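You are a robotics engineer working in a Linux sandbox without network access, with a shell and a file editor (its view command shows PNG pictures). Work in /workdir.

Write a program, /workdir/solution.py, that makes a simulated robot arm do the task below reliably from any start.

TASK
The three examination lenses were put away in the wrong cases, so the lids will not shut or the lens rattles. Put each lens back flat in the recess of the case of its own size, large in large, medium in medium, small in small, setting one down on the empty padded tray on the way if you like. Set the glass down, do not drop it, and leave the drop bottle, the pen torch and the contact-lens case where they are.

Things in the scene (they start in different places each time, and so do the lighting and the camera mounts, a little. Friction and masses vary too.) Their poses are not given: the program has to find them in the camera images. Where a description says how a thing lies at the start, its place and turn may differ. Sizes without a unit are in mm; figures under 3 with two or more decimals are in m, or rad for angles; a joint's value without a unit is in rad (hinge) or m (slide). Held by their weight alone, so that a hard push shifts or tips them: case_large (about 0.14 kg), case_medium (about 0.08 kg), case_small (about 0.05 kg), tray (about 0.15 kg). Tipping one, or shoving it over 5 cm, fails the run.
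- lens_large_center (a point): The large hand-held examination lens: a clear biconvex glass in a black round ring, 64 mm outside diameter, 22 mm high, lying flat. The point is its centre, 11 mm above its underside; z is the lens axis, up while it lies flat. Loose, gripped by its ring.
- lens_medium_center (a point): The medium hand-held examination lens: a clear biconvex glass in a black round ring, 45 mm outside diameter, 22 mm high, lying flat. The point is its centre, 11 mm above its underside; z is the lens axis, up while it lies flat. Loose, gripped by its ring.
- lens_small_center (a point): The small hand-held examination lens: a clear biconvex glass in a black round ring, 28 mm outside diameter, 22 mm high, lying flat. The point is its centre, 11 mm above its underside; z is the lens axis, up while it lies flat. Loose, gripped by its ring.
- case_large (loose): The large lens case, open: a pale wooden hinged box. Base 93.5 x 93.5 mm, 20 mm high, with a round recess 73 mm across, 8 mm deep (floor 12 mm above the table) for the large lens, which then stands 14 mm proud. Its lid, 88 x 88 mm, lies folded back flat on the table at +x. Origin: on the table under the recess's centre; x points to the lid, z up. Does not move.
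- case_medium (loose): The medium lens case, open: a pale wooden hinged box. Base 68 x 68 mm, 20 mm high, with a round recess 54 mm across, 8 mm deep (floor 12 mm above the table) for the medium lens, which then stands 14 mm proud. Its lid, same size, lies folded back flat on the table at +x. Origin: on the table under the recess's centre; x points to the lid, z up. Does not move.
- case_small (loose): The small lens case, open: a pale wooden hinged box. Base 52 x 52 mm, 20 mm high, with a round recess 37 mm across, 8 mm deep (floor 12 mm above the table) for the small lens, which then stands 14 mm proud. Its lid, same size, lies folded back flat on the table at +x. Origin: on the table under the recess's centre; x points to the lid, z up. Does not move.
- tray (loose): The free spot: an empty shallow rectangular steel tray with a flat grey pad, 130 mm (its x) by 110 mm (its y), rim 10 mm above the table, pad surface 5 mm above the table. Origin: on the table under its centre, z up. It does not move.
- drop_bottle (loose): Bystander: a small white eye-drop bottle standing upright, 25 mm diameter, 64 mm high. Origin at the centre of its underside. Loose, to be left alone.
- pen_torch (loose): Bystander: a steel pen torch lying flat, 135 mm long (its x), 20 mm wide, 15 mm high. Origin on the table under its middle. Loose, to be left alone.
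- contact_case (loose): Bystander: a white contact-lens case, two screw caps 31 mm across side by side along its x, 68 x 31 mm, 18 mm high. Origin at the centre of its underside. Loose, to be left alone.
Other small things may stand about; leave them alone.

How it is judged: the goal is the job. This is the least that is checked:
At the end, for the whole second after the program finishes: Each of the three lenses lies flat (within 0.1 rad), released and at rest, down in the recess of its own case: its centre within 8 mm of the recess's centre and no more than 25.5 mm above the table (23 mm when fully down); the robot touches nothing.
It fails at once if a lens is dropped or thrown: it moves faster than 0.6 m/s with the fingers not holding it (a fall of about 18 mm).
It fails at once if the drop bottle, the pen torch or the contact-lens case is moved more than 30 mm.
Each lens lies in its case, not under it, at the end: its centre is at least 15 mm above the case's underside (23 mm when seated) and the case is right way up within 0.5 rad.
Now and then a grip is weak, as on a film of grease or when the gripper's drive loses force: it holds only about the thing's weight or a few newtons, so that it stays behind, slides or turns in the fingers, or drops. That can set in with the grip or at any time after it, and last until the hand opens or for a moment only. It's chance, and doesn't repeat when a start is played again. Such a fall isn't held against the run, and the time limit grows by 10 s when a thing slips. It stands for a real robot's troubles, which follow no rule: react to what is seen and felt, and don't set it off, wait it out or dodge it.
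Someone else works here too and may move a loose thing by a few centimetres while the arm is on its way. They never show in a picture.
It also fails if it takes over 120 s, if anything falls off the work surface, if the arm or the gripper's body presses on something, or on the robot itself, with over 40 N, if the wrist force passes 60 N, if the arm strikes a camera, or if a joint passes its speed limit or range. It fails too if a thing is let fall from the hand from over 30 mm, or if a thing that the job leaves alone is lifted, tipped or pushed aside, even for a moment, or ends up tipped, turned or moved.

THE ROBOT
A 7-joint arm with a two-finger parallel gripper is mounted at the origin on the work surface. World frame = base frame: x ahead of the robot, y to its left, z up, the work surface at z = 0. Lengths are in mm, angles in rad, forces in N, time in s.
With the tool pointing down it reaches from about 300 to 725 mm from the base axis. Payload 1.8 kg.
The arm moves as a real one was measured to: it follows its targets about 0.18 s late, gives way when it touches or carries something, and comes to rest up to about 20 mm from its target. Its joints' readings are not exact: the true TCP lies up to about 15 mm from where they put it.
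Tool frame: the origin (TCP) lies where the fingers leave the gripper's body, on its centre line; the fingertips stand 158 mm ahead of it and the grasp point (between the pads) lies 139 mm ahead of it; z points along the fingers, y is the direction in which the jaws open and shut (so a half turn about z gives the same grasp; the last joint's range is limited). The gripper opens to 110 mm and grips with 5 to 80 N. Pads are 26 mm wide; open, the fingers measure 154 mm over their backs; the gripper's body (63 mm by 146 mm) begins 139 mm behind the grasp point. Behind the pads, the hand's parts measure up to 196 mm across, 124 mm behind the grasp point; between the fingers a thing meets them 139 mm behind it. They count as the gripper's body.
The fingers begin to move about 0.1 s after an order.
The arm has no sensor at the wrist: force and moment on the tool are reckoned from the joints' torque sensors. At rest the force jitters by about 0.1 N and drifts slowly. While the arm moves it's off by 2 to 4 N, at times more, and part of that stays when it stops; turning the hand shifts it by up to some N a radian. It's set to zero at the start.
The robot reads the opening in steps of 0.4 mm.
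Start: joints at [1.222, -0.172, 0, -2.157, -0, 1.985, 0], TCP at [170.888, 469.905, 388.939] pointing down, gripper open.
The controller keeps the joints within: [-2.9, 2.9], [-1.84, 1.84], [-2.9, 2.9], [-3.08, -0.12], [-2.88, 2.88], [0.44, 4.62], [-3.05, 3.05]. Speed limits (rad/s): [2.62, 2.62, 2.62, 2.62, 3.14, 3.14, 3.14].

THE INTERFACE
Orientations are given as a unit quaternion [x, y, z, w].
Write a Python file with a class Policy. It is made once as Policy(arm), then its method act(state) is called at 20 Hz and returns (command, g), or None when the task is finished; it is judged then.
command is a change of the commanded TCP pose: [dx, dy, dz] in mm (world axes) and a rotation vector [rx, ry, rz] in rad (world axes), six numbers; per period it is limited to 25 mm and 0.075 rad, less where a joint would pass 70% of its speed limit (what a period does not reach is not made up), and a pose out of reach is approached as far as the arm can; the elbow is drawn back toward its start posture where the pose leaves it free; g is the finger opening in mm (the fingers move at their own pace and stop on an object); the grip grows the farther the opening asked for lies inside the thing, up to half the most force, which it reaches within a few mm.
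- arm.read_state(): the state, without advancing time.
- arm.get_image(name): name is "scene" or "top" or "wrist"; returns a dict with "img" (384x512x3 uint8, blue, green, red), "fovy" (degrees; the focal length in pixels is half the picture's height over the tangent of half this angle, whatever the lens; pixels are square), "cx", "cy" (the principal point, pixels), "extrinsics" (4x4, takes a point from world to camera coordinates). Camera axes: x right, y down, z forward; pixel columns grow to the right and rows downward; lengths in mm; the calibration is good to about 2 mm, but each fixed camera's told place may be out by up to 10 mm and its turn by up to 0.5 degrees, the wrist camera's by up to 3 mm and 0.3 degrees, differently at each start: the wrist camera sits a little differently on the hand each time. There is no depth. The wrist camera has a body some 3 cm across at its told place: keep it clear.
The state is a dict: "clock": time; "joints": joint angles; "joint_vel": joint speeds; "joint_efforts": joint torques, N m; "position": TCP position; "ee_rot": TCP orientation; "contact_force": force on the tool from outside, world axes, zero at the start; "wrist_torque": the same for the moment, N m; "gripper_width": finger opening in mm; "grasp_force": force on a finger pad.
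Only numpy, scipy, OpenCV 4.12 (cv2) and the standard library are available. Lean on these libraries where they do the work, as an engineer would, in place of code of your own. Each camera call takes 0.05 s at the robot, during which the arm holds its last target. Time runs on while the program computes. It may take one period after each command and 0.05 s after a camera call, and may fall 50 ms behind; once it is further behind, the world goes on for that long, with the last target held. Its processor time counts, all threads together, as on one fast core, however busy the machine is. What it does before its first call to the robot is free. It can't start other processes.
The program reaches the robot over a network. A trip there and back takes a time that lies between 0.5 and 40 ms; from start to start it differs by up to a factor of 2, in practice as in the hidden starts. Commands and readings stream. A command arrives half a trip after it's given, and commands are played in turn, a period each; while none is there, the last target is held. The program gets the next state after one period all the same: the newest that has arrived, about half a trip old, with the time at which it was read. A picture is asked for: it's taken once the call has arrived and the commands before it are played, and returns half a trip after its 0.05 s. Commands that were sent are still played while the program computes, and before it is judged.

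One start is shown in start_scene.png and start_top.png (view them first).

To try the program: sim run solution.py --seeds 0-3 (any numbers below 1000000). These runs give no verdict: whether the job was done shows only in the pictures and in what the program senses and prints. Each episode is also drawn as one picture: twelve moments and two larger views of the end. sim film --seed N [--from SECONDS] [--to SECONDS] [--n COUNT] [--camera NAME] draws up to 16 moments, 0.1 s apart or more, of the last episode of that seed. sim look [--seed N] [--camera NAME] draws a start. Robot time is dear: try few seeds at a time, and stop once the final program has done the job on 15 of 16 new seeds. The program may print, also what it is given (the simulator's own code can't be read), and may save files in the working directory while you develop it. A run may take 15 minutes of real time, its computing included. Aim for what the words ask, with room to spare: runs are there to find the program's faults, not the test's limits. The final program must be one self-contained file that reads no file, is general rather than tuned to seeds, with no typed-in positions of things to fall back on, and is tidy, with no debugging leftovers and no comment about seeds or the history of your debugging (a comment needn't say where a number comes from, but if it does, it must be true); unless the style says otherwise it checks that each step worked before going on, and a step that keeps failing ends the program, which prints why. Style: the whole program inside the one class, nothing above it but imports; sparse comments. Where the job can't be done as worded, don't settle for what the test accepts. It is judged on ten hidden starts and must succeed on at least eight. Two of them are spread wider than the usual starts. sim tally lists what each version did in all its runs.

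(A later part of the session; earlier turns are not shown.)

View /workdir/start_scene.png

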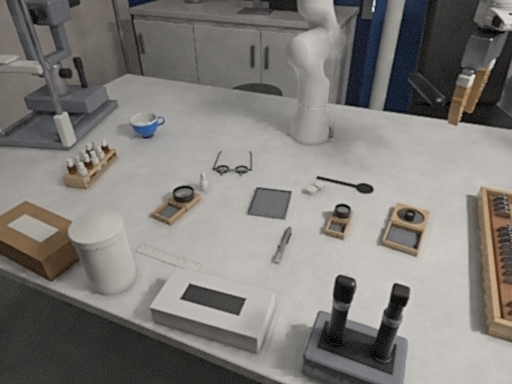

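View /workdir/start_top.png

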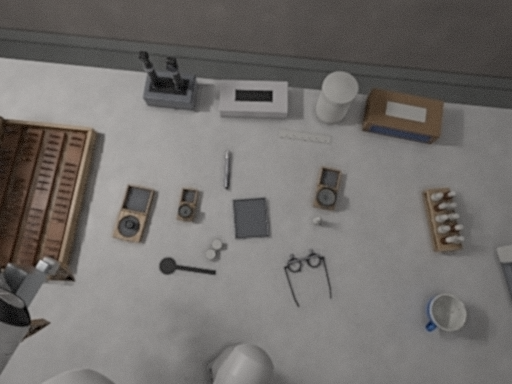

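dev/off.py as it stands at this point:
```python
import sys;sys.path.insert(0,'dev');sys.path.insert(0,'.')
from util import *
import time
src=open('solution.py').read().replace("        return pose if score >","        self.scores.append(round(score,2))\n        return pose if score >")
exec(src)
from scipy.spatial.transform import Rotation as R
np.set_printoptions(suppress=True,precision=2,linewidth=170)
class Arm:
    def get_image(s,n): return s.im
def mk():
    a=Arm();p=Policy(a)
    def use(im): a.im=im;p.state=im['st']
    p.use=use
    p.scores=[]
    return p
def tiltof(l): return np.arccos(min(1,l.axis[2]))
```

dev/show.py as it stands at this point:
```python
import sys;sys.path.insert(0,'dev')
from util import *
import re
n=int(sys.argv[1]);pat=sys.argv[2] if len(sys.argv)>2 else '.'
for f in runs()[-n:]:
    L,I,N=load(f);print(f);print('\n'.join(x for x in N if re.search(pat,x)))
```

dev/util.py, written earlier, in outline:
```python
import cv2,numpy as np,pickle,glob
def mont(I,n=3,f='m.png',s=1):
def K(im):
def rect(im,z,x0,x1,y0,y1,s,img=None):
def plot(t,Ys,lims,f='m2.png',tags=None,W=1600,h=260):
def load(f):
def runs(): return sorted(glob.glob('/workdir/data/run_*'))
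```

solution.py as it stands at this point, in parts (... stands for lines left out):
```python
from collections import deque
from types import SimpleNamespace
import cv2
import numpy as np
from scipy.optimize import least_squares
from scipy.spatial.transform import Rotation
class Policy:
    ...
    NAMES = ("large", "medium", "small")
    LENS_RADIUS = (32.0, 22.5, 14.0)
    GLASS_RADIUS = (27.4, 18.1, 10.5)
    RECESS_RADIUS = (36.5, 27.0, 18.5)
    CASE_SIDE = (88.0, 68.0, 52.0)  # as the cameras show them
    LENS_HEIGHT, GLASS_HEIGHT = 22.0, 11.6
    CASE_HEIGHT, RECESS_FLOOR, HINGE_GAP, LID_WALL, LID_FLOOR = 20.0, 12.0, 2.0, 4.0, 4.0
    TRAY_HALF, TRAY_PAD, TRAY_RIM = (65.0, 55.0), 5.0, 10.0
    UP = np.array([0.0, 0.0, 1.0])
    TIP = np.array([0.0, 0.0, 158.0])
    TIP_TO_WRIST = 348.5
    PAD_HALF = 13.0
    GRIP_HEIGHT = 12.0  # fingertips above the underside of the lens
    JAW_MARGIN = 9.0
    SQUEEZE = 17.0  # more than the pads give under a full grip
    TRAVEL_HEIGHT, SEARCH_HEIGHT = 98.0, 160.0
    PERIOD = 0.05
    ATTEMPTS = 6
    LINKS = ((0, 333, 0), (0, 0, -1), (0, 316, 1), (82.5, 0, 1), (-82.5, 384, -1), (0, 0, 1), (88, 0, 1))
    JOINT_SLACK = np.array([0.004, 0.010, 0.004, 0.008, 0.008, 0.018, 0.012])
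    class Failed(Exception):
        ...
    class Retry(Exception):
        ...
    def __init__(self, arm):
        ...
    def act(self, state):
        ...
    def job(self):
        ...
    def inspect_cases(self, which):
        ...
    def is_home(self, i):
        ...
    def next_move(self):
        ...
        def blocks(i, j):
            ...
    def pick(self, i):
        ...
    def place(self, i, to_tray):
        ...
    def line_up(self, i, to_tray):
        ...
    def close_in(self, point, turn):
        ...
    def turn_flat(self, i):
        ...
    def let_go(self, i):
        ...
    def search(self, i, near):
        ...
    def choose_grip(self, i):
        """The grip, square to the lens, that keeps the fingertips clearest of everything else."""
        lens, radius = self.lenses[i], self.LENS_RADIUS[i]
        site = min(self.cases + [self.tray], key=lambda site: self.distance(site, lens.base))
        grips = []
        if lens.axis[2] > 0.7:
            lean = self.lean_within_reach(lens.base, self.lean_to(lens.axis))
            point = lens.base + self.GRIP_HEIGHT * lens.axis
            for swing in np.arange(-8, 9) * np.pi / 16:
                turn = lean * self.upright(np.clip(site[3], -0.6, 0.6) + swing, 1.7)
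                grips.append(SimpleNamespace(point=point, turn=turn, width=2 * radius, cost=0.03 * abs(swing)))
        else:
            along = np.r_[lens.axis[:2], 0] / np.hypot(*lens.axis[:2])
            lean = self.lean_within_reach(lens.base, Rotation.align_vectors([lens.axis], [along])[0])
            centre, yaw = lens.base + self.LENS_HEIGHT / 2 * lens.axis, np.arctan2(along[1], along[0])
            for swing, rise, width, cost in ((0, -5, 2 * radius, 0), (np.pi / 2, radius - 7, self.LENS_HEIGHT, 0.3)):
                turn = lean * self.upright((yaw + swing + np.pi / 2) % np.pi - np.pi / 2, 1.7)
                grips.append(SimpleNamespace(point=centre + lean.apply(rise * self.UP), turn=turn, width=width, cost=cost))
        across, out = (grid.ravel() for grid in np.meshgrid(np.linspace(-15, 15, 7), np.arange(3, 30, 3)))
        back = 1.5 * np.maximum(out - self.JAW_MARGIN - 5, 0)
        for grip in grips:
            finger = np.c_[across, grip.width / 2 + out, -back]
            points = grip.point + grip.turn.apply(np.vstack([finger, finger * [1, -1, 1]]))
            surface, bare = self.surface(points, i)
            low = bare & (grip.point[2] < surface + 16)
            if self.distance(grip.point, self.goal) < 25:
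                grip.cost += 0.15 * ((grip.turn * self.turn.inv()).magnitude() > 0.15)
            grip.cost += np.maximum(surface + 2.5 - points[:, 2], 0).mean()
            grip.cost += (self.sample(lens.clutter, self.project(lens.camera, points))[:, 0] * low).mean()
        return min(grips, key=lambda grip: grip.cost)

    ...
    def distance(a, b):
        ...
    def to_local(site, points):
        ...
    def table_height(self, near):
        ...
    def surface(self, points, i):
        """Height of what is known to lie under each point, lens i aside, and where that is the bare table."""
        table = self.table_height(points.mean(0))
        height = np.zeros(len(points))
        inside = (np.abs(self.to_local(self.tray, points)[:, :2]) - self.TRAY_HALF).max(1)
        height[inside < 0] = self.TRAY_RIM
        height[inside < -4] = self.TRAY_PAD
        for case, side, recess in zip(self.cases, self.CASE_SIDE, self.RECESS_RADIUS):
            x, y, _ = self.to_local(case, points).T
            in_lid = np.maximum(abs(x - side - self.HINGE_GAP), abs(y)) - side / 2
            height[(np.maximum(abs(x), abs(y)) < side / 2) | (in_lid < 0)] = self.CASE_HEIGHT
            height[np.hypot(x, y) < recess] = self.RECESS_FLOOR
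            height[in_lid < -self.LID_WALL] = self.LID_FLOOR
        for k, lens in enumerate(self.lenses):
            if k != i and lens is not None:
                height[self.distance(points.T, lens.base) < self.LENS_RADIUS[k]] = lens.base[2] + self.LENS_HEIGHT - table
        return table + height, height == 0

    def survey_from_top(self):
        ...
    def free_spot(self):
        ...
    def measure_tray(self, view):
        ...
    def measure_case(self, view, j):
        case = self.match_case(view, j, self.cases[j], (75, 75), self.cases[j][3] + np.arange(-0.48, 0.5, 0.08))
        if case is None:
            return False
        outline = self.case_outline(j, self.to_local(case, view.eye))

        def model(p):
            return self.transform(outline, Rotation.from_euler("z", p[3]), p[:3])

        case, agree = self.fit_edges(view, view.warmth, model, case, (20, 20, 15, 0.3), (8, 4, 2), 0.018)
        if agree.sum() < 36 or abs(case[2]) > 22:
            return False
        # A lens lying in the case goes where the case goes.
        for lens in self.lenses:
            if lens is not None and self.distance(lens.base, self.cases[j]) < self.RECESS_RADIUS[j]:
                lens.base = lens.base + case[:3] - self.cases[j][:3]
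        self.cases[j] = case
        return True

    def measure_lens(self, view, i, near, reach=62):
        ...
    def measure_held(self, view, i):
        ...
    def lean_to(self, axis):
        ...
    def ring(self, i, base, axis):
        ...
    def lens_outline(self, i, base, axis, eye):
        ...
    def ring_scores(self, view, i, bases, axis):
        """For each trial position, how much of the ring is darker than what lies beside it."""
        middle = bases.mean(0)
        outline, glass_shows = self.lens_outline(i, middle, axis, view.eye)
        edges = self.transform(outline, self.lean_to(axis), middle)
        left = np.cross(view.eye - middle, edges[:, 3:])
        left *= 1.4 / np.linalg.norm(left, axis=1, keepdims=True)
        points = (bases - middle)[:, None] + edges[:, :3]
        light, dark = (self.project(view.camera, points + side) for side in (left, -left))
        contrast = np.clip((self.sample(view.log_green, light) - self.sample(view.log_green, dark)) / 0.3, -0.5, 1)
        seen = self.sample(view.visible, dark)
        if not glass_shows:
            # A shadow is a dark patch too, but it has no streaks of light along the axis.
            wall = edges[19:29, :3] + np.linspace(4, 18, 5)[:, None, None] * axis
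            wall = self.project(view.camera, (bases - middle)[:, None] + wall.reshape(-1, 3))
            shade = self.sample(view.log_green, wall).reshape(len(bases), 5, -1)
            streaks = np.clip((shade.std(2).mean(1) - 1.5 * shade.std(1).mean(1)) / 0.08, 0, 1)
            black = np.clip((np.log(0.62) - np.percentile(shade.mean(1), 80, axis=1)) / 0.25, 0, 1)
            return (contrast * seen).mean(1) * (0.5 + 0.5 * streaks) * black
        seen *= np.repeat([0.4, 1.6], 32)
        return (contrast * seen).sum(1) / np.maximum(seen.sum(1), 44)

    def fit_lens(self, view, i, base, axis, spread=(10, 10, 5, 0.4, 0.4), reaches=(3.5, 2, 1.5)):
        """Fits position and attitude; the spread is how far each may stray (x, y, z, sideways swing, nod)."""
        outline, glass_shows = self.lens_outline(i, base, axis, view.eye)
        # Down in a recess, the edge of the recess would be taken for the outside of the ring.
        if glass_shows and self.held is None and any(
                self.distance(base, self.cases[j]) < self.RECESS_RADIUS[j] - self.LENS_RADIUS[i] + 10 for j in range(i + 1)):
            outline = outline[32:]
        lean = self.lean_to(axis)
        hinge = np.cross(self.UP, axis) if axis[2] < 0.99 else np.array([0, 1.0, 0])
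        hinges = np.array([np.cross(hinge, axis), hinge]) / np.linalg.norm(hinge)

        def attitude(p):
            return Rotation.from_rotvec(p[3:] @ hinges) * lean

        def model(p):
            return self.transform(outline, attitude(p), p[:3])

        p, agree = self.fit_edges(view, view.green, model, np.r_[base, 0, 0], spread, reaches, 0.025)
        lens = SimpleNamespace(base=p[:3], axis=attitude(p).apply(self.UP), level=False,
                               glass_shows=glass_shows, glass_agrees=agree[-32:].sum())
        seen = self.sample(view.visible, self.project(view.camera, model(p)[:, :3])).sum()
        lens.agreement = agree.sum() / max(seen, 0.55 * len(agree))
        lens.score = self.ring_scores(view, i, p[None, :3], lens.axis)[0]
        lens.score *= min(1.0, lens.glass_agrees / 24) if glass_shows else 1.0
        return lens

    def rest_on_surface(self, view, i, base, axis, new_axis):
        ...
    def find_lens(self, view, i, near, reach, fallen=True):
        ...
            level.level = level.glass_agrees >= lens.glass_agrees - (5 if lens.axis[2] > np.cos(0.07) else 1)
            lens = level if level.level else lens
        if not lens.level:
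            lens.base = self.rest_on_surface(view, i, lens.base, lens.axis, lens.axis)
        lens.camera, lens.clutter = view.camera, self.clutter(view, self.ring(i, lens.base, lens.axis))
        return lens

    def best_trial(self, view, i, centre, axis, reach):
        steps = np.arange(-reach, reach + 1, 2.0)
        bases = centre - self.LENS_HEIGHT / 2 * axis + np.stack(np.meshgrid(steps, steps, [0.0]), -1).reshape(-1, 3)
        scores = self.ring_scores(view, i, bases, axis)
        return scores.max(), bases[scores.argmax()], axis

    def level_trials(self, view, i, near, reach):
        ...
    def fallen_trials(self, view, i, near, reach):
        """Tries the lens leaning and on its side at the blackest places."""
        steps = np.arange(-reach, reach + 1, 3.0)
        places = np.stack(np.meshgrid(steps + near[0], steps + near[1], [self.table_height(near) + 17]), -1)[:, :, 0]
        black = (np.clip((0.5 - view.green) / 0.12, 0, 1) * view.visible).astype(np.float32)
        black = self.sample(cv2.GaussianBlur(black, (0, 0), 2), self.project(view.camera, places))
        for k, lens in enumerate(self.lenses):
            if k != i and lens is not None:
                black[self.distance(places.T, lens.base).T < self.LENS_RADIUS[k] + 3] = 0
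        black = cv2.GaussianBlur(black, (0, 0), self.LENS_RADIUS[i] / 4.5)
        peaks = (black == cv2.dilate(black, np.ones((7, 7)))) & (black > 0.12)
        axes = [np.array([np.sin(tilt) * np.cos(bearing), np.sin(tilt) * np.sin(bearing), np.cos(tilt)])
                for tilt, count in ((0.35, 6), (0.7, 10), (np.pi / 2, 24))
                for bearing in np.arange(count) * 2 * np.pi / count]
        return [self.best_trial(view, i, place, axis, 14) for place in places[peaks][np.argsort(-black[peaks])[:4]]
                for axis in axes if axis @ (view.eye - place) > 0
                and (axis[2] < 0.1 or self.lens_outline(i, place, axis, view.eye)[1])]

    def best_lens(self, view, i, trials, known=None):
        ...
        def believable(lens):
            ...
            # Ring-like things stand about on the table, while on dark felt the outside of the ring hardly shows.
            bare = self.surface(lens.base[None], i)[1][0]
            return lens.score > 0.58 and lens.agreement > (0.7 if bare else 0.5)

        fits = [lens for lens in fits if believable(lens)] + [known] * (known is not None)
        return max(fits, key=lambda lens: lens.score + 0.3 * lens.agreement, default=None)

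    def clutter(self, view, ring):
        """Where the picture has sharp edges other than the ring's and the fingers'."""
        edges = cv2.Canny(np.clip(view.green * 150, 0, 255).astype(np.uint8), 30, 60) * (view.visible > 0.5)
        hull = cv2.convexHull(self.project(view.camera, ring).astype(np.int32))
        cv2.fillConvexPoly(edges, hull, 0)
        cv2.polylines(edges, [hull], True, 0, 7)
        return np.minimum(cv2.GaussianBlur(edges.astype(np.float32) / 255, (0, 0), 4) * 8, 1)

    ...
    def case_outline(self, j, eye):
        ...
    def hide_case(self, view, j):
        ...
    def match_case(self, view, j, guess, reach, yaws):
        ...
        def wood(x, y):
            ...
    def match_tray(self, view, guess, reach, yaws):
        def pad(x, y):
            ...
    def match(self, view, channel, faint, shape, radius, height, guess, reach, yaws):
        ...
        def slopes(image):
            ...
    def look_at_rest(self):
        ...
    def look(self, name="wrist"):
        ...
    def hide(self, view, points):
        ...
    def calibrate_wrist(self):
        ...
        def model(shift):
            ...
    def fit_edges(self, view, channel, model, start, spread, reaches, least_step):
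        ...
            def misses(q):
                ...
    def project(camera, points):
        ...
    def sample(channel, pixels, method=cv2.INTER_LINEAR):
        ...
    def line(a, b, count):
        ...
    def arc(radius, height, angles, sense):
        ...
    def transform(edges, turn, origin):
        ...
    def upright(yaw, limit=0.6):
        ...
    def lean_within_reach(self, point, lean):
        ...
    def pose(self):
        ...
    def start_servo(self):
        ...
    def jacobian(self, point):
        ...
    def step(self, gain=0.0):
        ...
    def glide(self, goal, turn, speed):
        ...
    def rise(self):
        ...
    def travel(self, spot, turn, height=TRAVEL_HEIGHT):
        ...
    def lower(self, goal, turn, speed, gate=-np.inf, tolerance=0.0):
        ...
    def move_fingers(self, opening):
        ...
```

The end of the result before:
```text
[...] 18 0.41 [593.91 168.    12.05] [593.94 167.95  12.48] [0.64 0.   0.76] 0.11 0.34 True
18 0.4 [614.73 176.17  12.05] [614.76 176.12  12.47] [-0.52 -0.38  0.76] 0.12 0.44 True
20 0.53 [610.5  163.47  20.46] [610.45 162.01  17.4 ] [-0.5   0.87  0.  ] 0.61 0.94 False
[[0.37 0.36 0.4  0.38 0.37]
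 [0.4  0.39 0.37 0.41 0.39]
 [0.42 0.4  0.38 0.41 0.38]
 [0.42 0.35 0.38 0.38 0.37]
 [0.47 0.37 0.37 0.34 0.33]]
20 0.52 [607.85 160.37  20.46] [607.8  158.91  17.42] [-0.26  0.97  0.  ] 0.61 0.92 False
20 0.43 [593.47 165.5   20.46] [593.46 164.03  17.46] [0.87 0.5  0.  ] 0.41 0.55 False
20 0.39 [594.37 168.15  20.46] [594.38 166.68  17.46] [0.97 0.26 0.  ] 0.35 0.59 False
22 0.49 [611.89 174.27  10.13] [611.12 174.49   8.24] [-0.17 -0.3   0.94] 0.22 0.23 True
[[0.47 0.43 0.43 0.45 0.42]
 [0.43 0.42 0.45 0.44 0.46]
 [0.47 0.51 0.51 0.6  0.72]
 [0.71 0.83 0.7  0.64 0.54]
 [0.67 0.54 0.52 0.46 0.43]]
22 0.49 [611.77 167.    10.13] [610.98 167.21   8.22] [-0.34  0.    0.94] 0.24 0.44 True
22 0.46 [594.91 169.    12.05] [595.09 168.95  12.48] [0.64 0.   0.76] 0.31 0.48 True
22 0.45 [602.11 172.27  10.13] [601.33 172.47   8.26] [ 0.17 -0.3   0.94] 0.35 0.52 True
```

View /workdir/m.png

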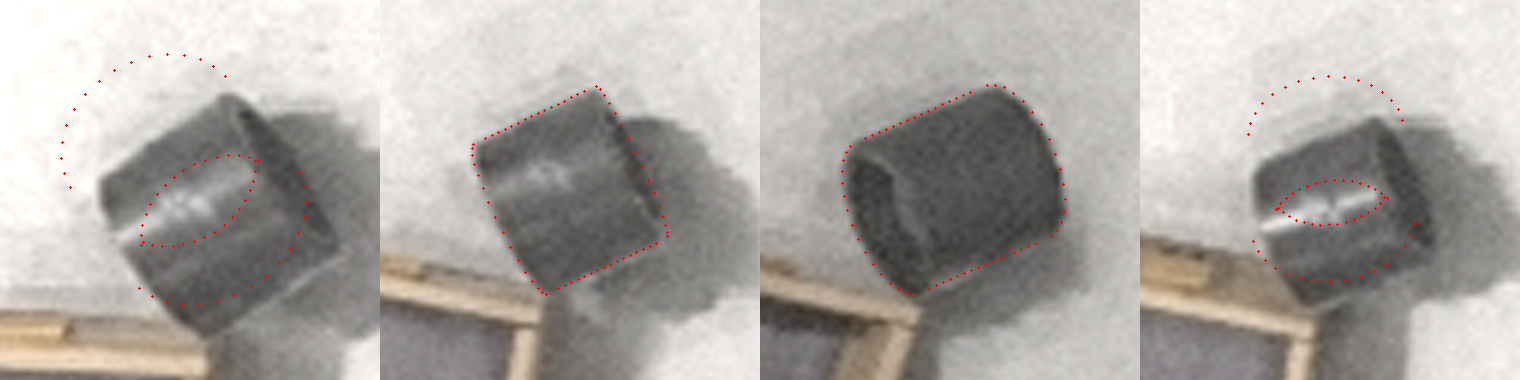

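```bash
cd /workdir && cp solution.py dev/sol_before.py && cat > dev/p20.py <<'E'
exec(open('dev/edit.py').read())
rep("""            black = np.clip((np.log(0.62) - np.percentile(shade.mean(1), 80, axis=1)) / 0.25, 0, 1)
            return (contrast * seen).mean(1) * (0.5 + 0.5 * streaks) * black""",
"""            black = np.clip((np.log(0.72) - np.median(shade.mean(1), axis=1)) / 0.2, 0, 1)
            return (contrast * seen).mean(1) * (0.75 + 0.25 * streaks) * black""")
rep("np.clip((0.5 - view.green) / 0.12, 0, 1)","np.clip((0.56 - view.green) / 0.16, 0, 1)")
done()
E
python3 dev/p20.py
cat > dev/t10.py <<'E'
from off import *
import re
from multiprocessing import Pool
def replay(f):
  out=[]
  L,I,N=load(f);p=mk();p.use(I[0]);p.calibrate_wrist();p.use(I[2]);p.survey_from_top()
  for k in range(3): p.use(I[3+k]);p.measure_case(p.look(),int(np.argsort([-c[1] for c in p.cases])[k]))
  p.tray[2]=p.cases[1][2]
  for k in range(3,len(I)):
    if I[k]['held'] is not None or I[k]['name']!='wrist': continue
    if k%2 and not('769562' in f or '964492' in f): continue
    p.use(I[k]);v=p.look()
    for i in (0,1,2):
      p.lenses=[None]*3
      T=sorted([t for t in p.fallen_trials(v,i,v.position,185) if abs(t[2][2])<.1],key=lambda t:-t[0])[:3]
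      F=[p.fit_lens(v,i,p.rest_on_surface(v,i,b,a,a),a,(10,10,1e-3,.3,1e-5)) for s,b,a in T]
      F=[l for l in F if not l.glass_shows]
      if not F: continue
      l=max(F,key=lambda l:l.score+l.agreement)
      if l.score+l.agreement>1.15:
        B=cv2.resize(cv2.convertScaleAbs(I[k]['img'],alpha=1.5),None,fx=2,fy=2,interpolation=cv2.INTER_CUBIC)
        U=p.project(v.camera,p.transform(p.lens_outline(i,l.base,l.axis,v.eye)[0],p.lean_to(l.axis),l.base)[:,:3])*2+.5
        for u in U: cv2.circle(B,tuple(u.round().astype(int)),1,(0,0,255),-1)
        m=np.maximum(U.mean(0).astype(int),90);B=B[m[1]-90:m[1]+90,m[0]-90:m[0]+90].copy()
        cv2.putText(B,'%s#%d i%d'%(f[-7:-4],k,i),(2,12),0,.45,(255,0,0));cv2.putText(B,'s%.2f a%.2f'%(l.score,l.agreement),(2,28),0,.45,(255,0,0))
        out.append((l.score+l.agreement,B))
  return out
if __name__=='__main__':
  O=sum(Pool(8).map(replay,runs()[3:]),[]);O.sort(key=lambda o:-o[0]);print(len(O));mont([o[1] for o in O[:54]],9)
E
nproc; time OMP_NUM_THREADS=1 python3 dev/t10.py
```

View /workdir/m.png

```text
4
77

real	0m43.604s
user	2m31.978s
sys	0m0.760s
```

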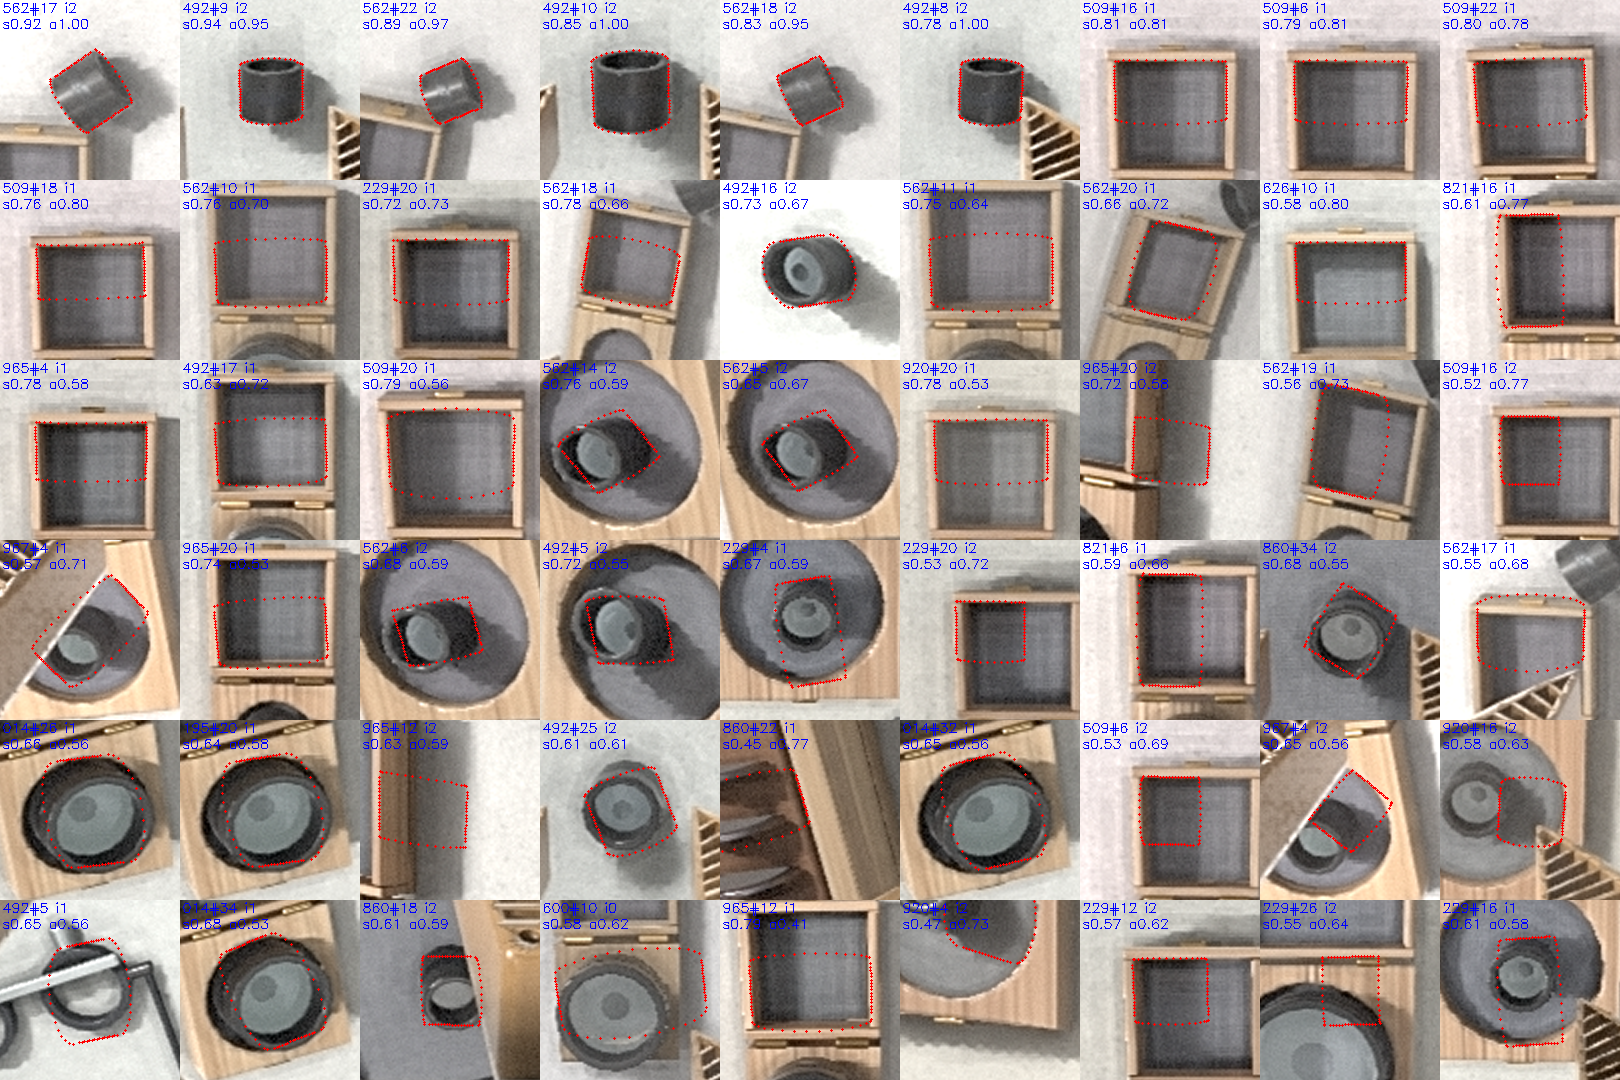

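```bash
cd /workdir && cat > dev/p21.py <<'E'
exec(open('dev/edit.py').read())
rep('''            surface, bare = self.surface(points, i)
            low = bare & (grip.point[2] < surface + 16)
''','''            surface, relief = self.surface(points, i)
            low = (relief == 0) & (grip.point[2] < surface + 16)
''')
rep('"""Height of what is known to lie under each point, lens i aside, and where that is the bare table."""','"""Height of what is known to lie under each point, lens i aside, and the same above the table."""')
rep("return table + height, height == 0","return table + height, height")
rep('''        case, agree = self.fit_edges(view, view.warmth, model, case, (20, 20, 15, 0.3), (8, 4, 2), 0.018)
''','''        # Its height is seen well only from straight above.
        spread = (20, 20, 15 if self.distance(case, view.position) < 50 else 1e-3, 0.3)
        case, agree = self.fit_edges(view, view.warmth, model, case, spread, (8, 4, 2), 0.018)
''')
between("    def best_trial(","    def clutter(",'''    def best_trials(self, view, i, guesses, reach, count):
        """Slides each guess (centre, axis) about and returns the best few as (base, axis)."""
        steps = np.arange(-reach, reach + 1, 2.0)
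        shifts = np.stack(np.meshgrid(steps, steps, [0.0]), -1).reshape(-1, 3)
        trials = []
        for centre, axis in guesses:
            bases = centre - self.LENS_HEIGHT / 2 * axis + shifts
            scores = self.ring_scores(view, i, bases, axis)
            trials.append((scores.max(), bases[scores.argmax()], axis))
        return [trial[1:] for trial in sorted(trials, key=lambda trial: -trial[0])[:count]]

    def level_trials(self, view, i, near, reach):
        count = np.ceil(reach / 42 - 0.5)
        tiles, table = 42 * np.arange(-count, count + 1), self.table_height(near)
        centres = [np.array([near[0] + x, near[1] + y, table + z]) for x in tiles for y in tiles for z in (14, 27)]
        return self.best_trials(view, i, [(centre, self.UP) for centre in centres], 20, 4)

    def fallen_trials(self, view, i, near, reach):
        """Tries the lens leaning and on its side at the blackest places."""
        steps = np.arange(-reach, reach + 1, 3.0)
        places = np.stack(np.meshgrid(steps + near[0], steps + near[1], [self.table_height(near) + 17]), -1)[:, :, 0]
        black = (np.clip((0.56 - view.green) / 0.16, 0, 1) * view.visible).astype(np.float32)
        black = self.sample(cv2.GaussianBlur(black, (0, 0), 2), self.project(view.camera, places))
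        for k, lens in enumerate(self.lenses):
            if k != i and lens is not None:
                black[self.distance(places.T, lens.base).T < self.LENS_RADIUS[k] + 3] = 0
        black = cv2.GaussianBlur(black, (0, 0), self.LENS_RADIUS[i] / 4.5)
        peaks = (black == cv2.dilate(black, np.ones((7, 7)))) & (black > 0.12)
        axes = [np.array([np.sin(tilt) * np.cos(bearing), np.sin(tilt) * np.sin(bearing), np.cos(tilt)])
                for tilt, count in ((0.35, 6), (0.7, 10), (np.pi / 2, 24))
                for bearing in np.arange(count) * 2 * np.pi / count]
        trials = []
        for place in places[peaks][np.argsort(-black[peaks])[:5]]:
            leaning = [axis for axis in axes[:16] if self.lens_outline(i, place, axis, view.eye)[1]]
            on_side = [axis for axis in axes[16:] if axis @ (view.eye - place) > 0]
            trials += self.best_trials(view, i, [(place, axis) for axis in leaning], 14, 2)
            trials += self.best_trials(view, i, [(place, axis) for axis in on_side], 14, 1)
        return trials

    def best_lens(self, view, i, trials, known=None):
        fits = []
        for base, axis in trials:
            if abs(axis[2]) < 0.1:
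                base = self.rest_on_surface(view, i, base, axis, axis)
                fits.append(self.fit_lens(view, i, base, axis, (10, 10, 1e-3, 0.3, 1e-5)))
            else:
                fits.append(self.fit_lens(view, i, base, axis))
        others = [lens for k, lens in enumerate(self.lenses) if k != i and lens is not None]

        def believable(lens):
            if np.hypot(*lens.base[:2]) > 780 or any(np.linalg.norm(lens.base - other.base) < 15 for other in others):
                return False
            relief = self.surface((lens.base + self.LENS_HEIGHT / 2 * lens.axis)[None], i)[1][0]
            if not lens.glass_shows:
                # The dark lining of a lid has three sides like those of a lens on its side.
                least = 0.88 if relief == self.LID_FLOOR else 0.76
                return abs(lens.axis[2]) < 0.1 and lens.score > 0.6 and lens.agreement > least
            # Ring-like things stand about on the table, while on dark felt the outside of the ring hardly shows.
            return lens.score > 0.58 and lens.agreement > (0.7 if relief == 0 else 0.5)

        fits = [lens for lens in fits if believable(lens)] + [known] * (known is not None)
        return max(fits, key=lambda lens: lens.score + 0.3 * lens.agreement, default=None)

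''')
done()
E
python3 dev/p21.py
cat > dev/t11.py <<'E'
from off import *
from multiprocessing import Pool
def replay(f):
  out=[]
  L,I,N=load(f);p=mk();p.use(I[0]);p.calibrate_wrist();p.use(I[2]);p.survey_from_top()
  for k in range(3): p.use(I[3+k]);p.measure_case(p.look(),int(np.argsort([-c[1] for c in p.cases])[k]))
  p.tray[2]=p.cases[1][2]
  for k in range(3,len(I)):
    if I[k]['held'] is not None or I[k]['name']!='wrist': continue
    if k%2 and not('769562' in f or '964492' in f): continue
    p.use(I[k]);v=p.look()
    for i in (0,1,2):
      p.lenses=[None]*3;t=time.process_time()
      l=p.find_lens(v,i,v.position,185);t=time.process_time()-t
      if l is not None and not l.level:
        B=cv2.resize(cv2.convertScaleAbs(I[k]['img'],alpha=1.5),None,fx=2,fy=2,interpolation=cv2.INTER_CUBIC)
        U=p.project(v.camera,p.transform(p.lens_outline(i,l.base,l.axis,v.eye)[0],p.lean_to(l.axis),l.base)[:,:3])*2+.5
        for u in U: cv2.circle(B,tuple(u.round().astype(int)),1,(0,0,255),-1)
        m=np.maximum(U.mean(0).astype(int),90);B=B[m[1]-90:m[1]+90,m[0]-90:m[0]+90].copy()
        cv2.putText(B,'%s#%d i%d t%.1f'%(f[-7:-4],k,i,t),(2,12),0,.45,(255,0,0));cv2.putText(B,'s%.2f a%.2f til%.2f'%(l.score,l.agreement,tiltof(l)),(2,28),0,.45,(255,0,0))
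        out.append((l.score+l.agreement,B))
  return out
if __name__=='__main__':
  O=sum(Pool(4).map(replay,runs()[3:]),[]);O.sort(key=lambda o:-o[0]);print(len(O));mont([o[1] for o in O[:54]],9)
E
time OMP_NUM_THREADS=1 python3 dev/t11.py
```

View /workdir/m.png

```text
34

real	2m2.252s
user	6m51.391s
sys	0m0.856s
```

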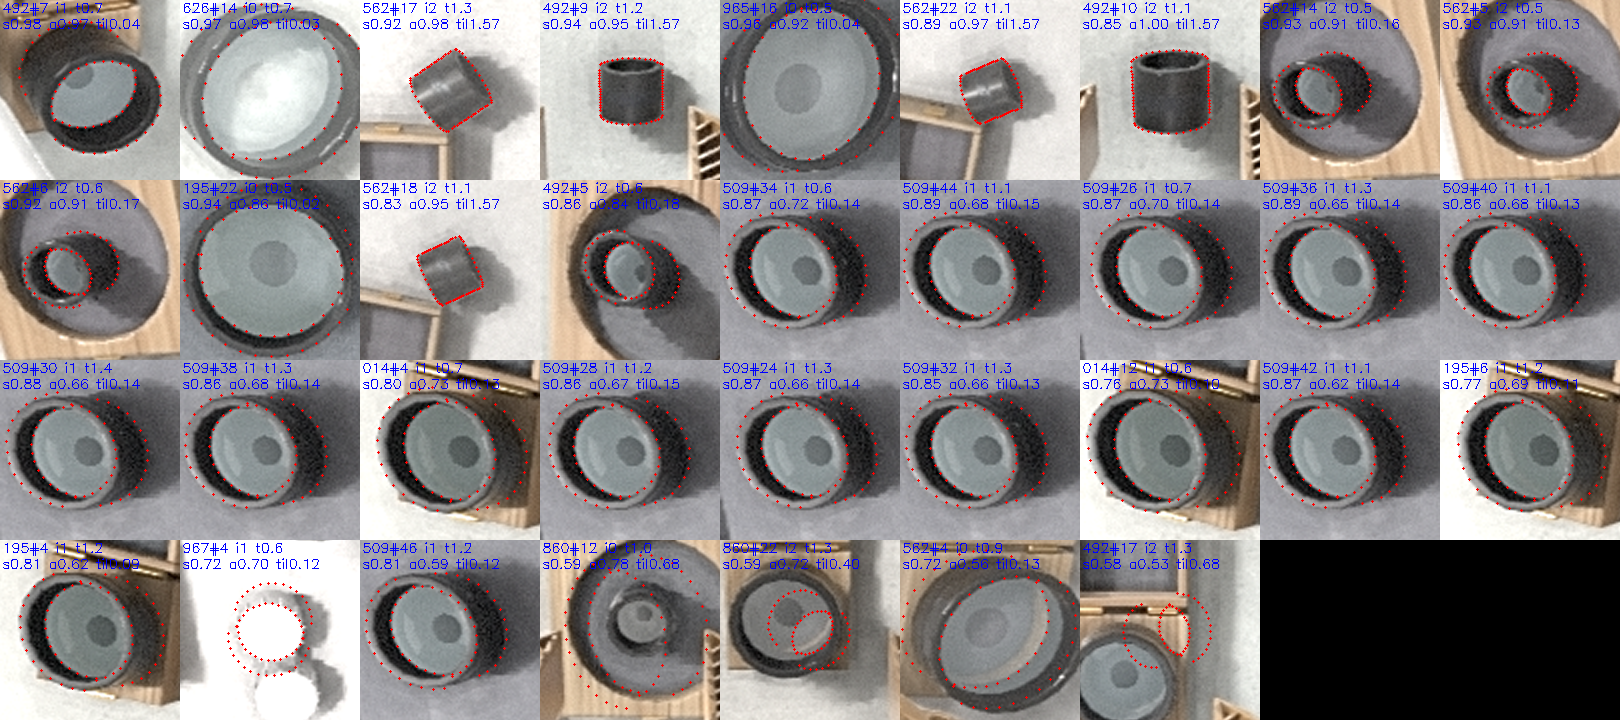

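```bash
cd /workdir && cat > dev/p22.py <<'E'
exec(open('dev/edit.py').read())
between('''        contrast = np.clip((self.sample(view.log_green, light)''','''    def fit_lens(''','''        shade, seen = self.sample(view.log_green, dark), self.sample(view.visible, dark)
        contrast = np.clip((self.sample(view.log_green, light) - shade) / 0.3, -0.5, 1)
        if glass_shows:
            seen *= np.repeat([0.4, 1.6], 32)
            scores = (contrast * seen).sum(1) / np.maximum(seen.sum(1), 44)
            shade = (shade * seen).sum(1) / np.maximum(seen.sum(1), 1)
        else:
            # A shadow is a dark patch too, but it has no streaks of light along the axis.
            wall = edges[19:29, :3] + np.linspace(4, 18, 5)[:, None, None] * axis
            wall = self.project(view.camera, (bases - middle)[:, None] + wall.reshape(-1, 3))
            wall = self.sample(view.log_green, wall).reshape(len(bases), 5, -1)
            streaks = np.clip((wall.std(2).mean(1) - 1.5 * wall.std(1).mean(1)) / 0.08, 0, 1)
            scores = (contrast * seen).mean(1) * (0.75 + 0.25 * streaks)
            shade = np.median(wall.mean(1), axis=1)
        self.dbg=np.exp(shade[0])
        return scores * np.clip((np.log(0.75) - shade) / 0.2, 0, 1)

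''')
rep('''            return lens.score > 0.58 and lens.agreement > (0.7 if relief == 0 else 0.5)''','''            return lens.score > (0.58 if lens.axis[2] > 0.95 else 0.65) and lens.agreement > (0.5 if relief else 0.7)''')
done()
E
python3 dev/p22.py
cat > dev/t12.py <<'E'
from off import *
import re
for f in runs()[3:]:
  L,I,N=load(f);p=mk();p.use(I[0]);p.calibrate_wrist();p.use(I[2]);p.survey_from_top();p.tray[2]=0;o=[]
  for n in N:
    m=re.match(r'\S+ #(\d+) LENS (\d) \[(.*?)\] \[(.*?)\]',n)
    if m:
      p.use(I[int(m[1])]);b=np.array(m[3].split(),float);a=np.array(m[4].split(),float);a/=np.linalg.norm(a)
      p.ring_scores(p.look(),int(m[2]),b[None],a);o.append(p.dbg)
  print(f[-10:],np.array(o).min().round(2),np.array(o).max().round(2))
L,I,N=load([f for f in runs() if '780967' in f][0]);p=mk();p.use(I[0]);p.calibrate_wrist();p.use(I[2]);p.survey_from_top();p.use(I[4]);v=p.look()
l=p.find_lens(v,1,v.position,185);print(l and (l.base,l.score,l.agreement))
E
python3 dev/t12.py; sed -i '/self.dbg=/d' solution.py
```

```text
107821.pkl 0.3 0.35
332860.pkl 0.27 0.35
472014.pkl 0.25 0.35
899509.pkl 0.32 0.42
208832.pkl 0.29 0.37
664195.pkl 0.27 0.37
716229.pkl 0.28 0.35
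887920.pkl 0.38 0.45
_80965.pkl 0.27 0.41
964492.pkl 0.33 0.39
412600.pkl 0.36 0.48
637626.pkl 0.42 0.56
769562.pkl 0.38 0.43
780967.pkl 0.34 0.48
None
```

```bash
cd /workdir && sed -i 's/return scores \* np.clip((np.log(0.75) - shade) \/ 0.2, 0, 1)/return scores * np.clip((np.log(0.86 if glass_shows else 0.75) - shade) \/ 0.2, 0, 1)/' solution.py && grep -n "0.86 if" solution.py && cat > dev/t12.py <<'E'
from off import *
L,I,N=load([f for f in runs() if '780967' in f][0]);p=mk();p.use(I[0]);p.calibrate_wrist();p.use(I[2]);p.survey_from_top()
for k in (3,4,5):
  p.use(I[k]);v=p.look()
  l=p.find_lens(v,1,v.position,185);print(l and (l.base,l.score,l.agreement))
E
python3 dev/t12.py
cat > dev/h_rim.py <<'E'

Logged=Policy
class Policy(Logged):
    "first placement of each lens is made well off centre, so that it leans on the rim"
    bad=None
    def place(s,i,to_tray):
        s.bad=s.bad or {}
        if to_tray or i in s.bad or i==0: 
            yield from super().place(i,to_tray);return
        s.bad[i]=1
        tip,turn=yield from s.line_up(i,False)
        tip=tip+{0:[9,-9,0],1:[-13,3,0],2:[3,9,0]}[i]
        yield from s.lower(tip,turn,22,gate=tip[2]+13,tolerance=1.5)
        yield from s.let_go(i)
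        print('rim test',i,'home?',s.is_home(i),s.lenses[i].axis.round(2))
E
python3 dev/wrap.py dev/h_rim.py && sim run dev/logged.py --seeds 17 && python3 dev/show.py 1 'LOWER|HELD|LENS|fingers'
```

```text
478:        return scores * np.clip((np.log(0.86 if glass_shows else 0.75) - shade) / 0.2, 0, 1)
None
None
(array([499.68, -88.05,  20.  ]), np.float64(0.952479898929596), np.float64(0.875))
seed 17: ran (91.47 s, 2.02 s of it while the program computed)
  peaks (forces smoothed over 0.04 s; joint_speed as a share of its limit): {'wrist_N': 6.23, 'joint_speed': 0.48}
  printed:
    data/run_1799218206_776729
    rim test 1 home? True [ 0. -0.  1.]
    43.4 s, small lens: grip of 10 N at 25 mm
    rim test 2 home? False [-0.1  -0.24  0.97]
    All three lenses are in their cases after 90.0 s.
seed 17 drawn, picture: /workdir/pics/film_21_17.png
1 run
/workdir/data/run_1799218206_776729.pkl
3.66 #3 LENS 1 [659.49 271.97  26.33] [-0. -0.  1.] True 0.97 0.88 from home [107.49 335.97  26.33]
6.59 #4 LENS 0 [567.9  -87.24  23.9 ] [0. 0. 1.] True 0.95 0.78 from home [ 35.1  229.56  23.9 ]
9.16 #5 LENS 2 [ 548.15 -346.22   17.05] [0. 0. 1.] True 0.94 0.94 from home [-111.93 -618.07   10.72]
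11.03 #6 LENS 0 [567.45 -87.61  22.51] [ 0. -0.  1.] True 0.97 0.8 from home [ 24.54 258.01  17.46]
12.05 #7 LENS 0 [567.25 -86.6   22.09] [ 0. -0.  1.] True 0.96 0.84 from home [ 24.34 259.02  17.04]
14.21 #7 LOWER held False touch False err [0.11 0.11 1.74]
14.61 #7 fingers 47.0 60.48 39.99
17.26 #8 HELD 0 [ 0.75  0.27 11.06] [-0. -0. -1.] free [ 0.47  0.55 10.83] [ 0.02 -0.02 -1.  ] 0.95
18.68 #9 HELD 0 [ 0.88  0.28 10.57] [-0. -0. -1.] free [0.95 0.58 9.83] [ 0.01 -0.01 -1.  ] 0.8
20.85 #9 LOWER held True touch True err [ 0.75  0.02 -1.91]
21.35 #9 fingers 82.0 82.03 0.0
23.00 #10 LENS 0 [440.16  66.13   6.99] [ 0. -0.  1.] True 0.92 0.86 from home [-102.75  411.75    1.94]
25.28 #11 LENS 1 [659.42 271.96  24.21] [-0.  0.  1.] True 0.97 0.89 from home [ 89.8  358.08  22.13]
26.30 #12 LENS 1 [658.9  272.57  24.02] [-0. -0.  1.] True 0.98 0.91 from home [ 89.27 358.69  21.94]
28.46 #12 LOWER held False touch False err [ 0.12 -0.01  1.81]
28.86 #12 fingers 28.0 41.2 40.0
31.91 #13 HELD 1 [-0.14  0.33 11.05] [-0.  0. -1.] free [-0.05  0.41 10.85] [-0. -0. -1.] 0.89
32.93 #14 HELD 1 [-0.22  0.35 11.19] [-0.  0. -1.] free [-0.27  0.54 11.14] [ 0.   -0.01 -1.  ] 0.87
35.10 #14 LOWER held True touch True err [0.21 0.64 8.13]
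35.60 #14 fingers 63.0 63.13 0.0
37.10 #15 LENS 1 [568.2  -86.72  16.29] [ 0. -0.  1.] True 0.86 1.0 from home [-1.53  0.28 12.  ]
39.40 #16 LENS 2 [ 547.99 -346.19   16.34] [ 0. -0.  1.] True 0.95 0.97 from home [-111.67 -618.63   12.32]
40.63 #17 LENS 2 [ 548.09 -345.34   15.96] [ 0. -0.  1.] True 0.96 0.97 from home [-111.57 -617.78   11.94]
42.84 #17 LOWER held False touch False err [ 0.1  -0.08  1.33]
43.44 #17 fingers 11.0 24.57 10.44
43.94 #17 fingers 46.0 46.12 0.0
44.34 #17 fingers 11.0 20.79 39.99
48.89 #18 HELD 2 [ 1.11  0.5  10.16] [-0. -0. -1.] free [1.08 1.06 9.36] [ 0.02 -0.03 -1.  ] 0.77
50.06 #19 HELD 2 [1.16 0.5  9.95] [-0. -0. -1.] free [1.25 0.97 8.95] [ 0.02 -0.03 -1.  ] 0.8
51.93 #19 LOWER held True touch True err [ 0.72  0.1  10.19]
52.43 #19 fingers 46.0 46.12 0.0
53.63 #20 LENS 2 [660.9  276.79  20.48] [-0.1  -0.24  0.97] False 0.81 0.81 from home [ 0.74  5.27 15.62]
55.73 #21 LENS 0 [440.3   65.86   6.99] [ 0. -0.  1.] True 0.94 0.86 from home [-102.78  410.88    3.03]
57.45 #22 LENS 0 [439.83  67.33   6.99] [ 0. -0.  1.] True 0.94 0.78 from home [-103.25  412.35    3.03]
59.40 #22 LOWER held False touch False err [ 0.48 -0.81  1.67]
59.80 #22 fingers 47.0 58.21 40.0
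63.50 #23 HELD 0 [-0.65  0.24 12.13] [ 0.  0. -1.] free [-1.13  0.3  12.53] [ 0.02 -0.   -1.  ] 0.8
64.57 #24 HELD 0 [-0.8   0.12 12.5 ] [ 0.  0. -1.] free [-1.59  0.24 13.27] [ 0.03 -0.01 -1.  ] 0.75
67.14 #24 LOWER held True touch True err [ 0.28 -0.04  0.23]
67.64 #24 fingers 82.0 82.03 0.0
69.19 #25 LENS 0 [ 543.44 -346.99   16.04] [ 0. -0.  1.] True 0.79 0.91 from home [ 0.72 -1.51 12.  ]
72.91 #26 LENS 2 [654.06 269.03  22.05] [0.33 0.25 0.91] False 0.78 0.91 from home [-5.83 -2.51 17.71]
75.48 #27 LENS 2 [660.73 276.61  20.48] [-0.09 -0.24  0.97] False 0.75 0.78 from home [ 0.7   5.12 15.55]
77.57 #28 LENS 2 [660.8  276.26  19.87] [-0.09 -0.24  0.97] False 0.7 0.84 from home [ 0.8   4.91 15.57]
78.67 #29 LENS 2 [660.12 277.01  20.24] [-0.08 -0.23  0.97] False 0.71 0.84 from home [ 0.64  5.   15.38]
80.73 #29 LOWER held False touch False err [-0.74 -0.27  1.18]
81.13 #29 fingers 11.0 20.03 39.98
84.23 #30 HELD 2 [ 1.67  0.34 11.47] [-0. -0. -1.] free [ 2.12  1.08 11.62] [-0.03 -0.05 -1.  ] 0.77
85.86 #31 HELD 2 [ 1.92  0.43 10.88] [-0. -0. -1.] free [ 2.67  0.91 10.43] [-0.04 -0.03 -1.  ] 0.8
88.03 #31 LOWER held True touch True err [ 0.1  -0.27  3.5 ]
88.53 #31 fingers 46.0 46.12 0.0
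90.03 #32 LENS 2 [660.99 271.13  17.12] [-0. -0.  1.] True 0.78 0.88 from home [ 0.11 -0.87 12.  ]
```

View /workdir/pics/film_21_17.png

```bash
cd /workdir && python3 -c "
import sys;sys.path.insert(0,'dev')
from util import *
L,I,N=load(runs()[-1]);mont([I[k]['img'][100:300,130:330] for k in (20,26,27,29,31,32)],3,s=2.5)"
```

View /workdir/m.png

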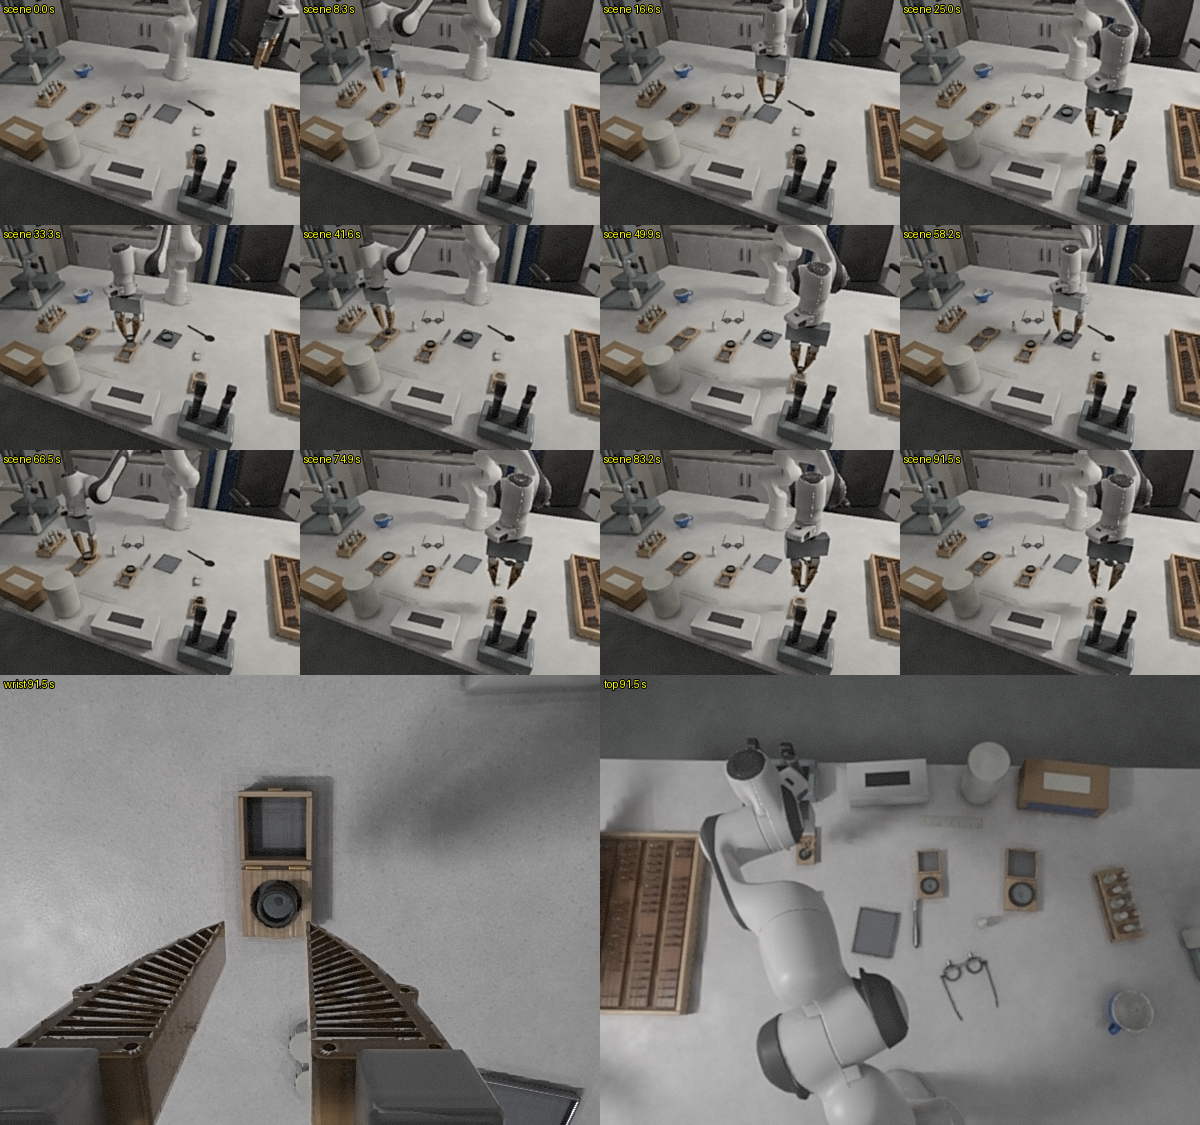

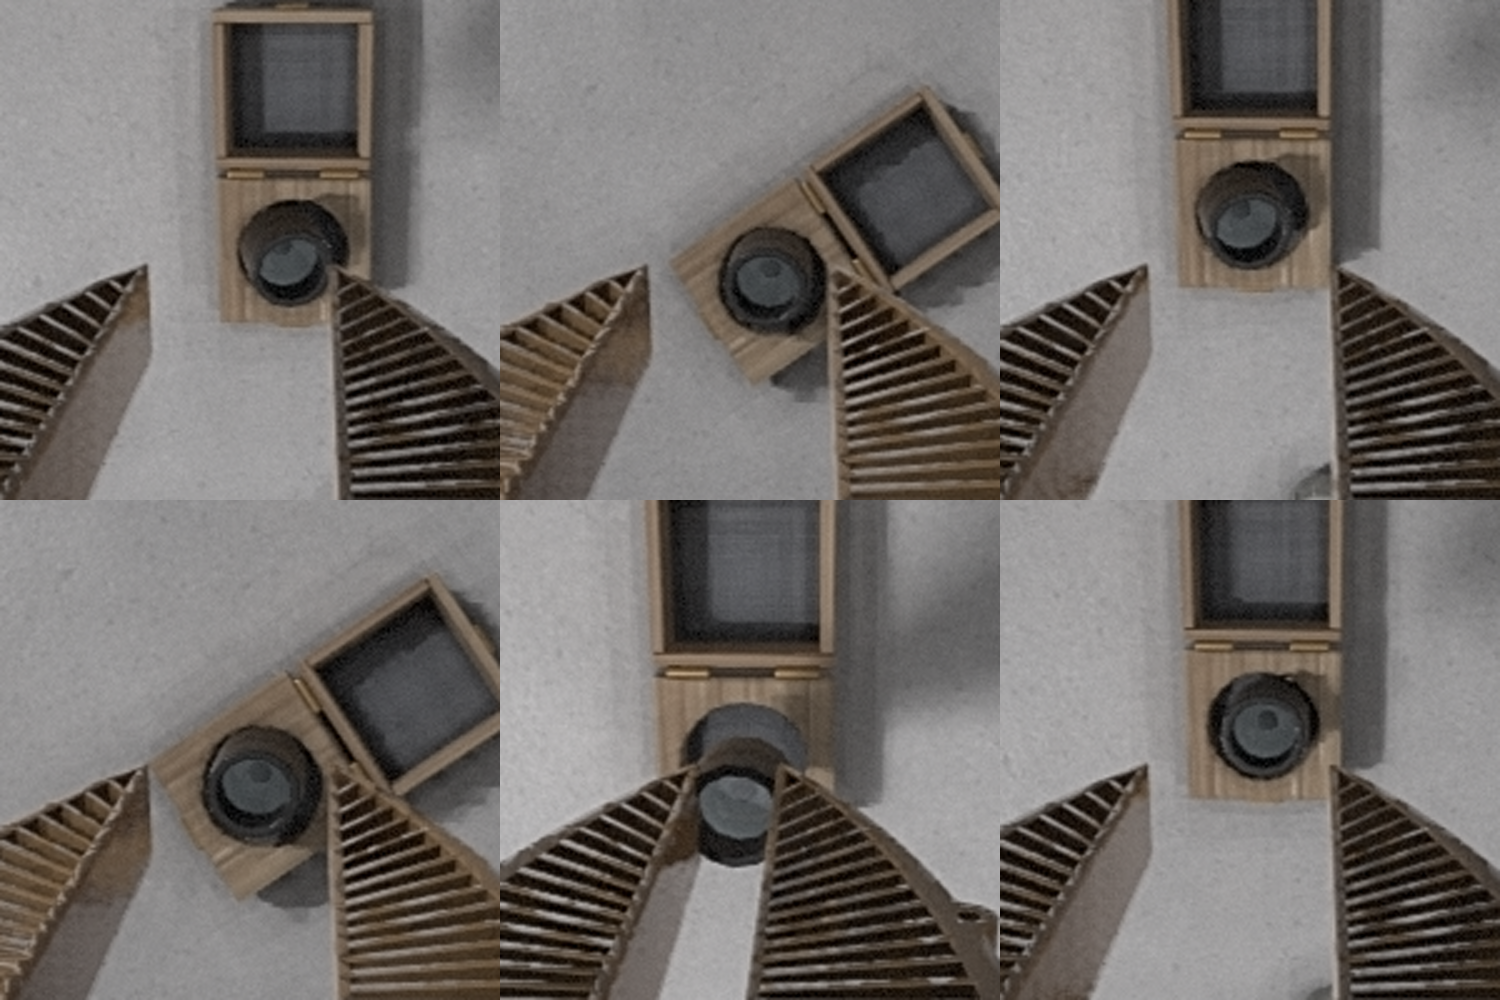

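```bash
cd /workdir && cat > dev/t13.py <<'E'
from util import *
import re
for f in runs()[3:]:
  L,I,N=load(f);last={}
  for n in N:
    m=re.match(r'(\S+) #(\d+) (case \d|tray) True \[(.*?)\]',n)
    if m:
      b=np.array(m[4].split(),float)
      if m[3] in last and np.hypot(*(b-last[m[3]])[:2])>7: print(f[-10:],m[1],m[2],m[3],last[m[3]],b)
      last[m[3]]=b
    m=re.match(r'(\S+) #(\d+) (LENS \d) \[(.*?)\]',n)
    if m:
      b=np.array(m[4].split(),float)
      if m[3] in last and 7<np.hypot(*(b-last[m[3]])[:2])<70: print(f[-10:],m[1],m[2],m[3],last[m[3]],b)
      last[m[3]]=b
E
PYTHONPATH=dev python3 dev/t13.py; awk 'length>120{print FNR": "length}' solution.py; python3 -m pyflakes solution.py 2>&1|head; for n in $(grep -oE '\b[A-Z][A-Z_]{1,}\b' solution.py | sort -u); do c=$(grep -cw $n solution.py); [ $c -lt 2 ] && echo $n; done; for n in $(grep -oP 'def \K\w+' solution.py); do c=$(grep -cw $n solution.py); [ $c -lt 2 ] && echo $n; done
```

```text
288: 123
330: 122
352: 127
485: 125
662: 121
INTER_CUBIC
TM_CCORR
WARP_INVERSE_MAP
__init__
act
Traceback (most recent call last):
  File "/workdir/dev/t13.py", line 1, in <module>
    from util import *
  File "/workdir/dev/util.py", line 1, in <module>
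    import cv2,numpy as np,pickle,glob
ModuleNotFoundError: No module named 'cv2'
```

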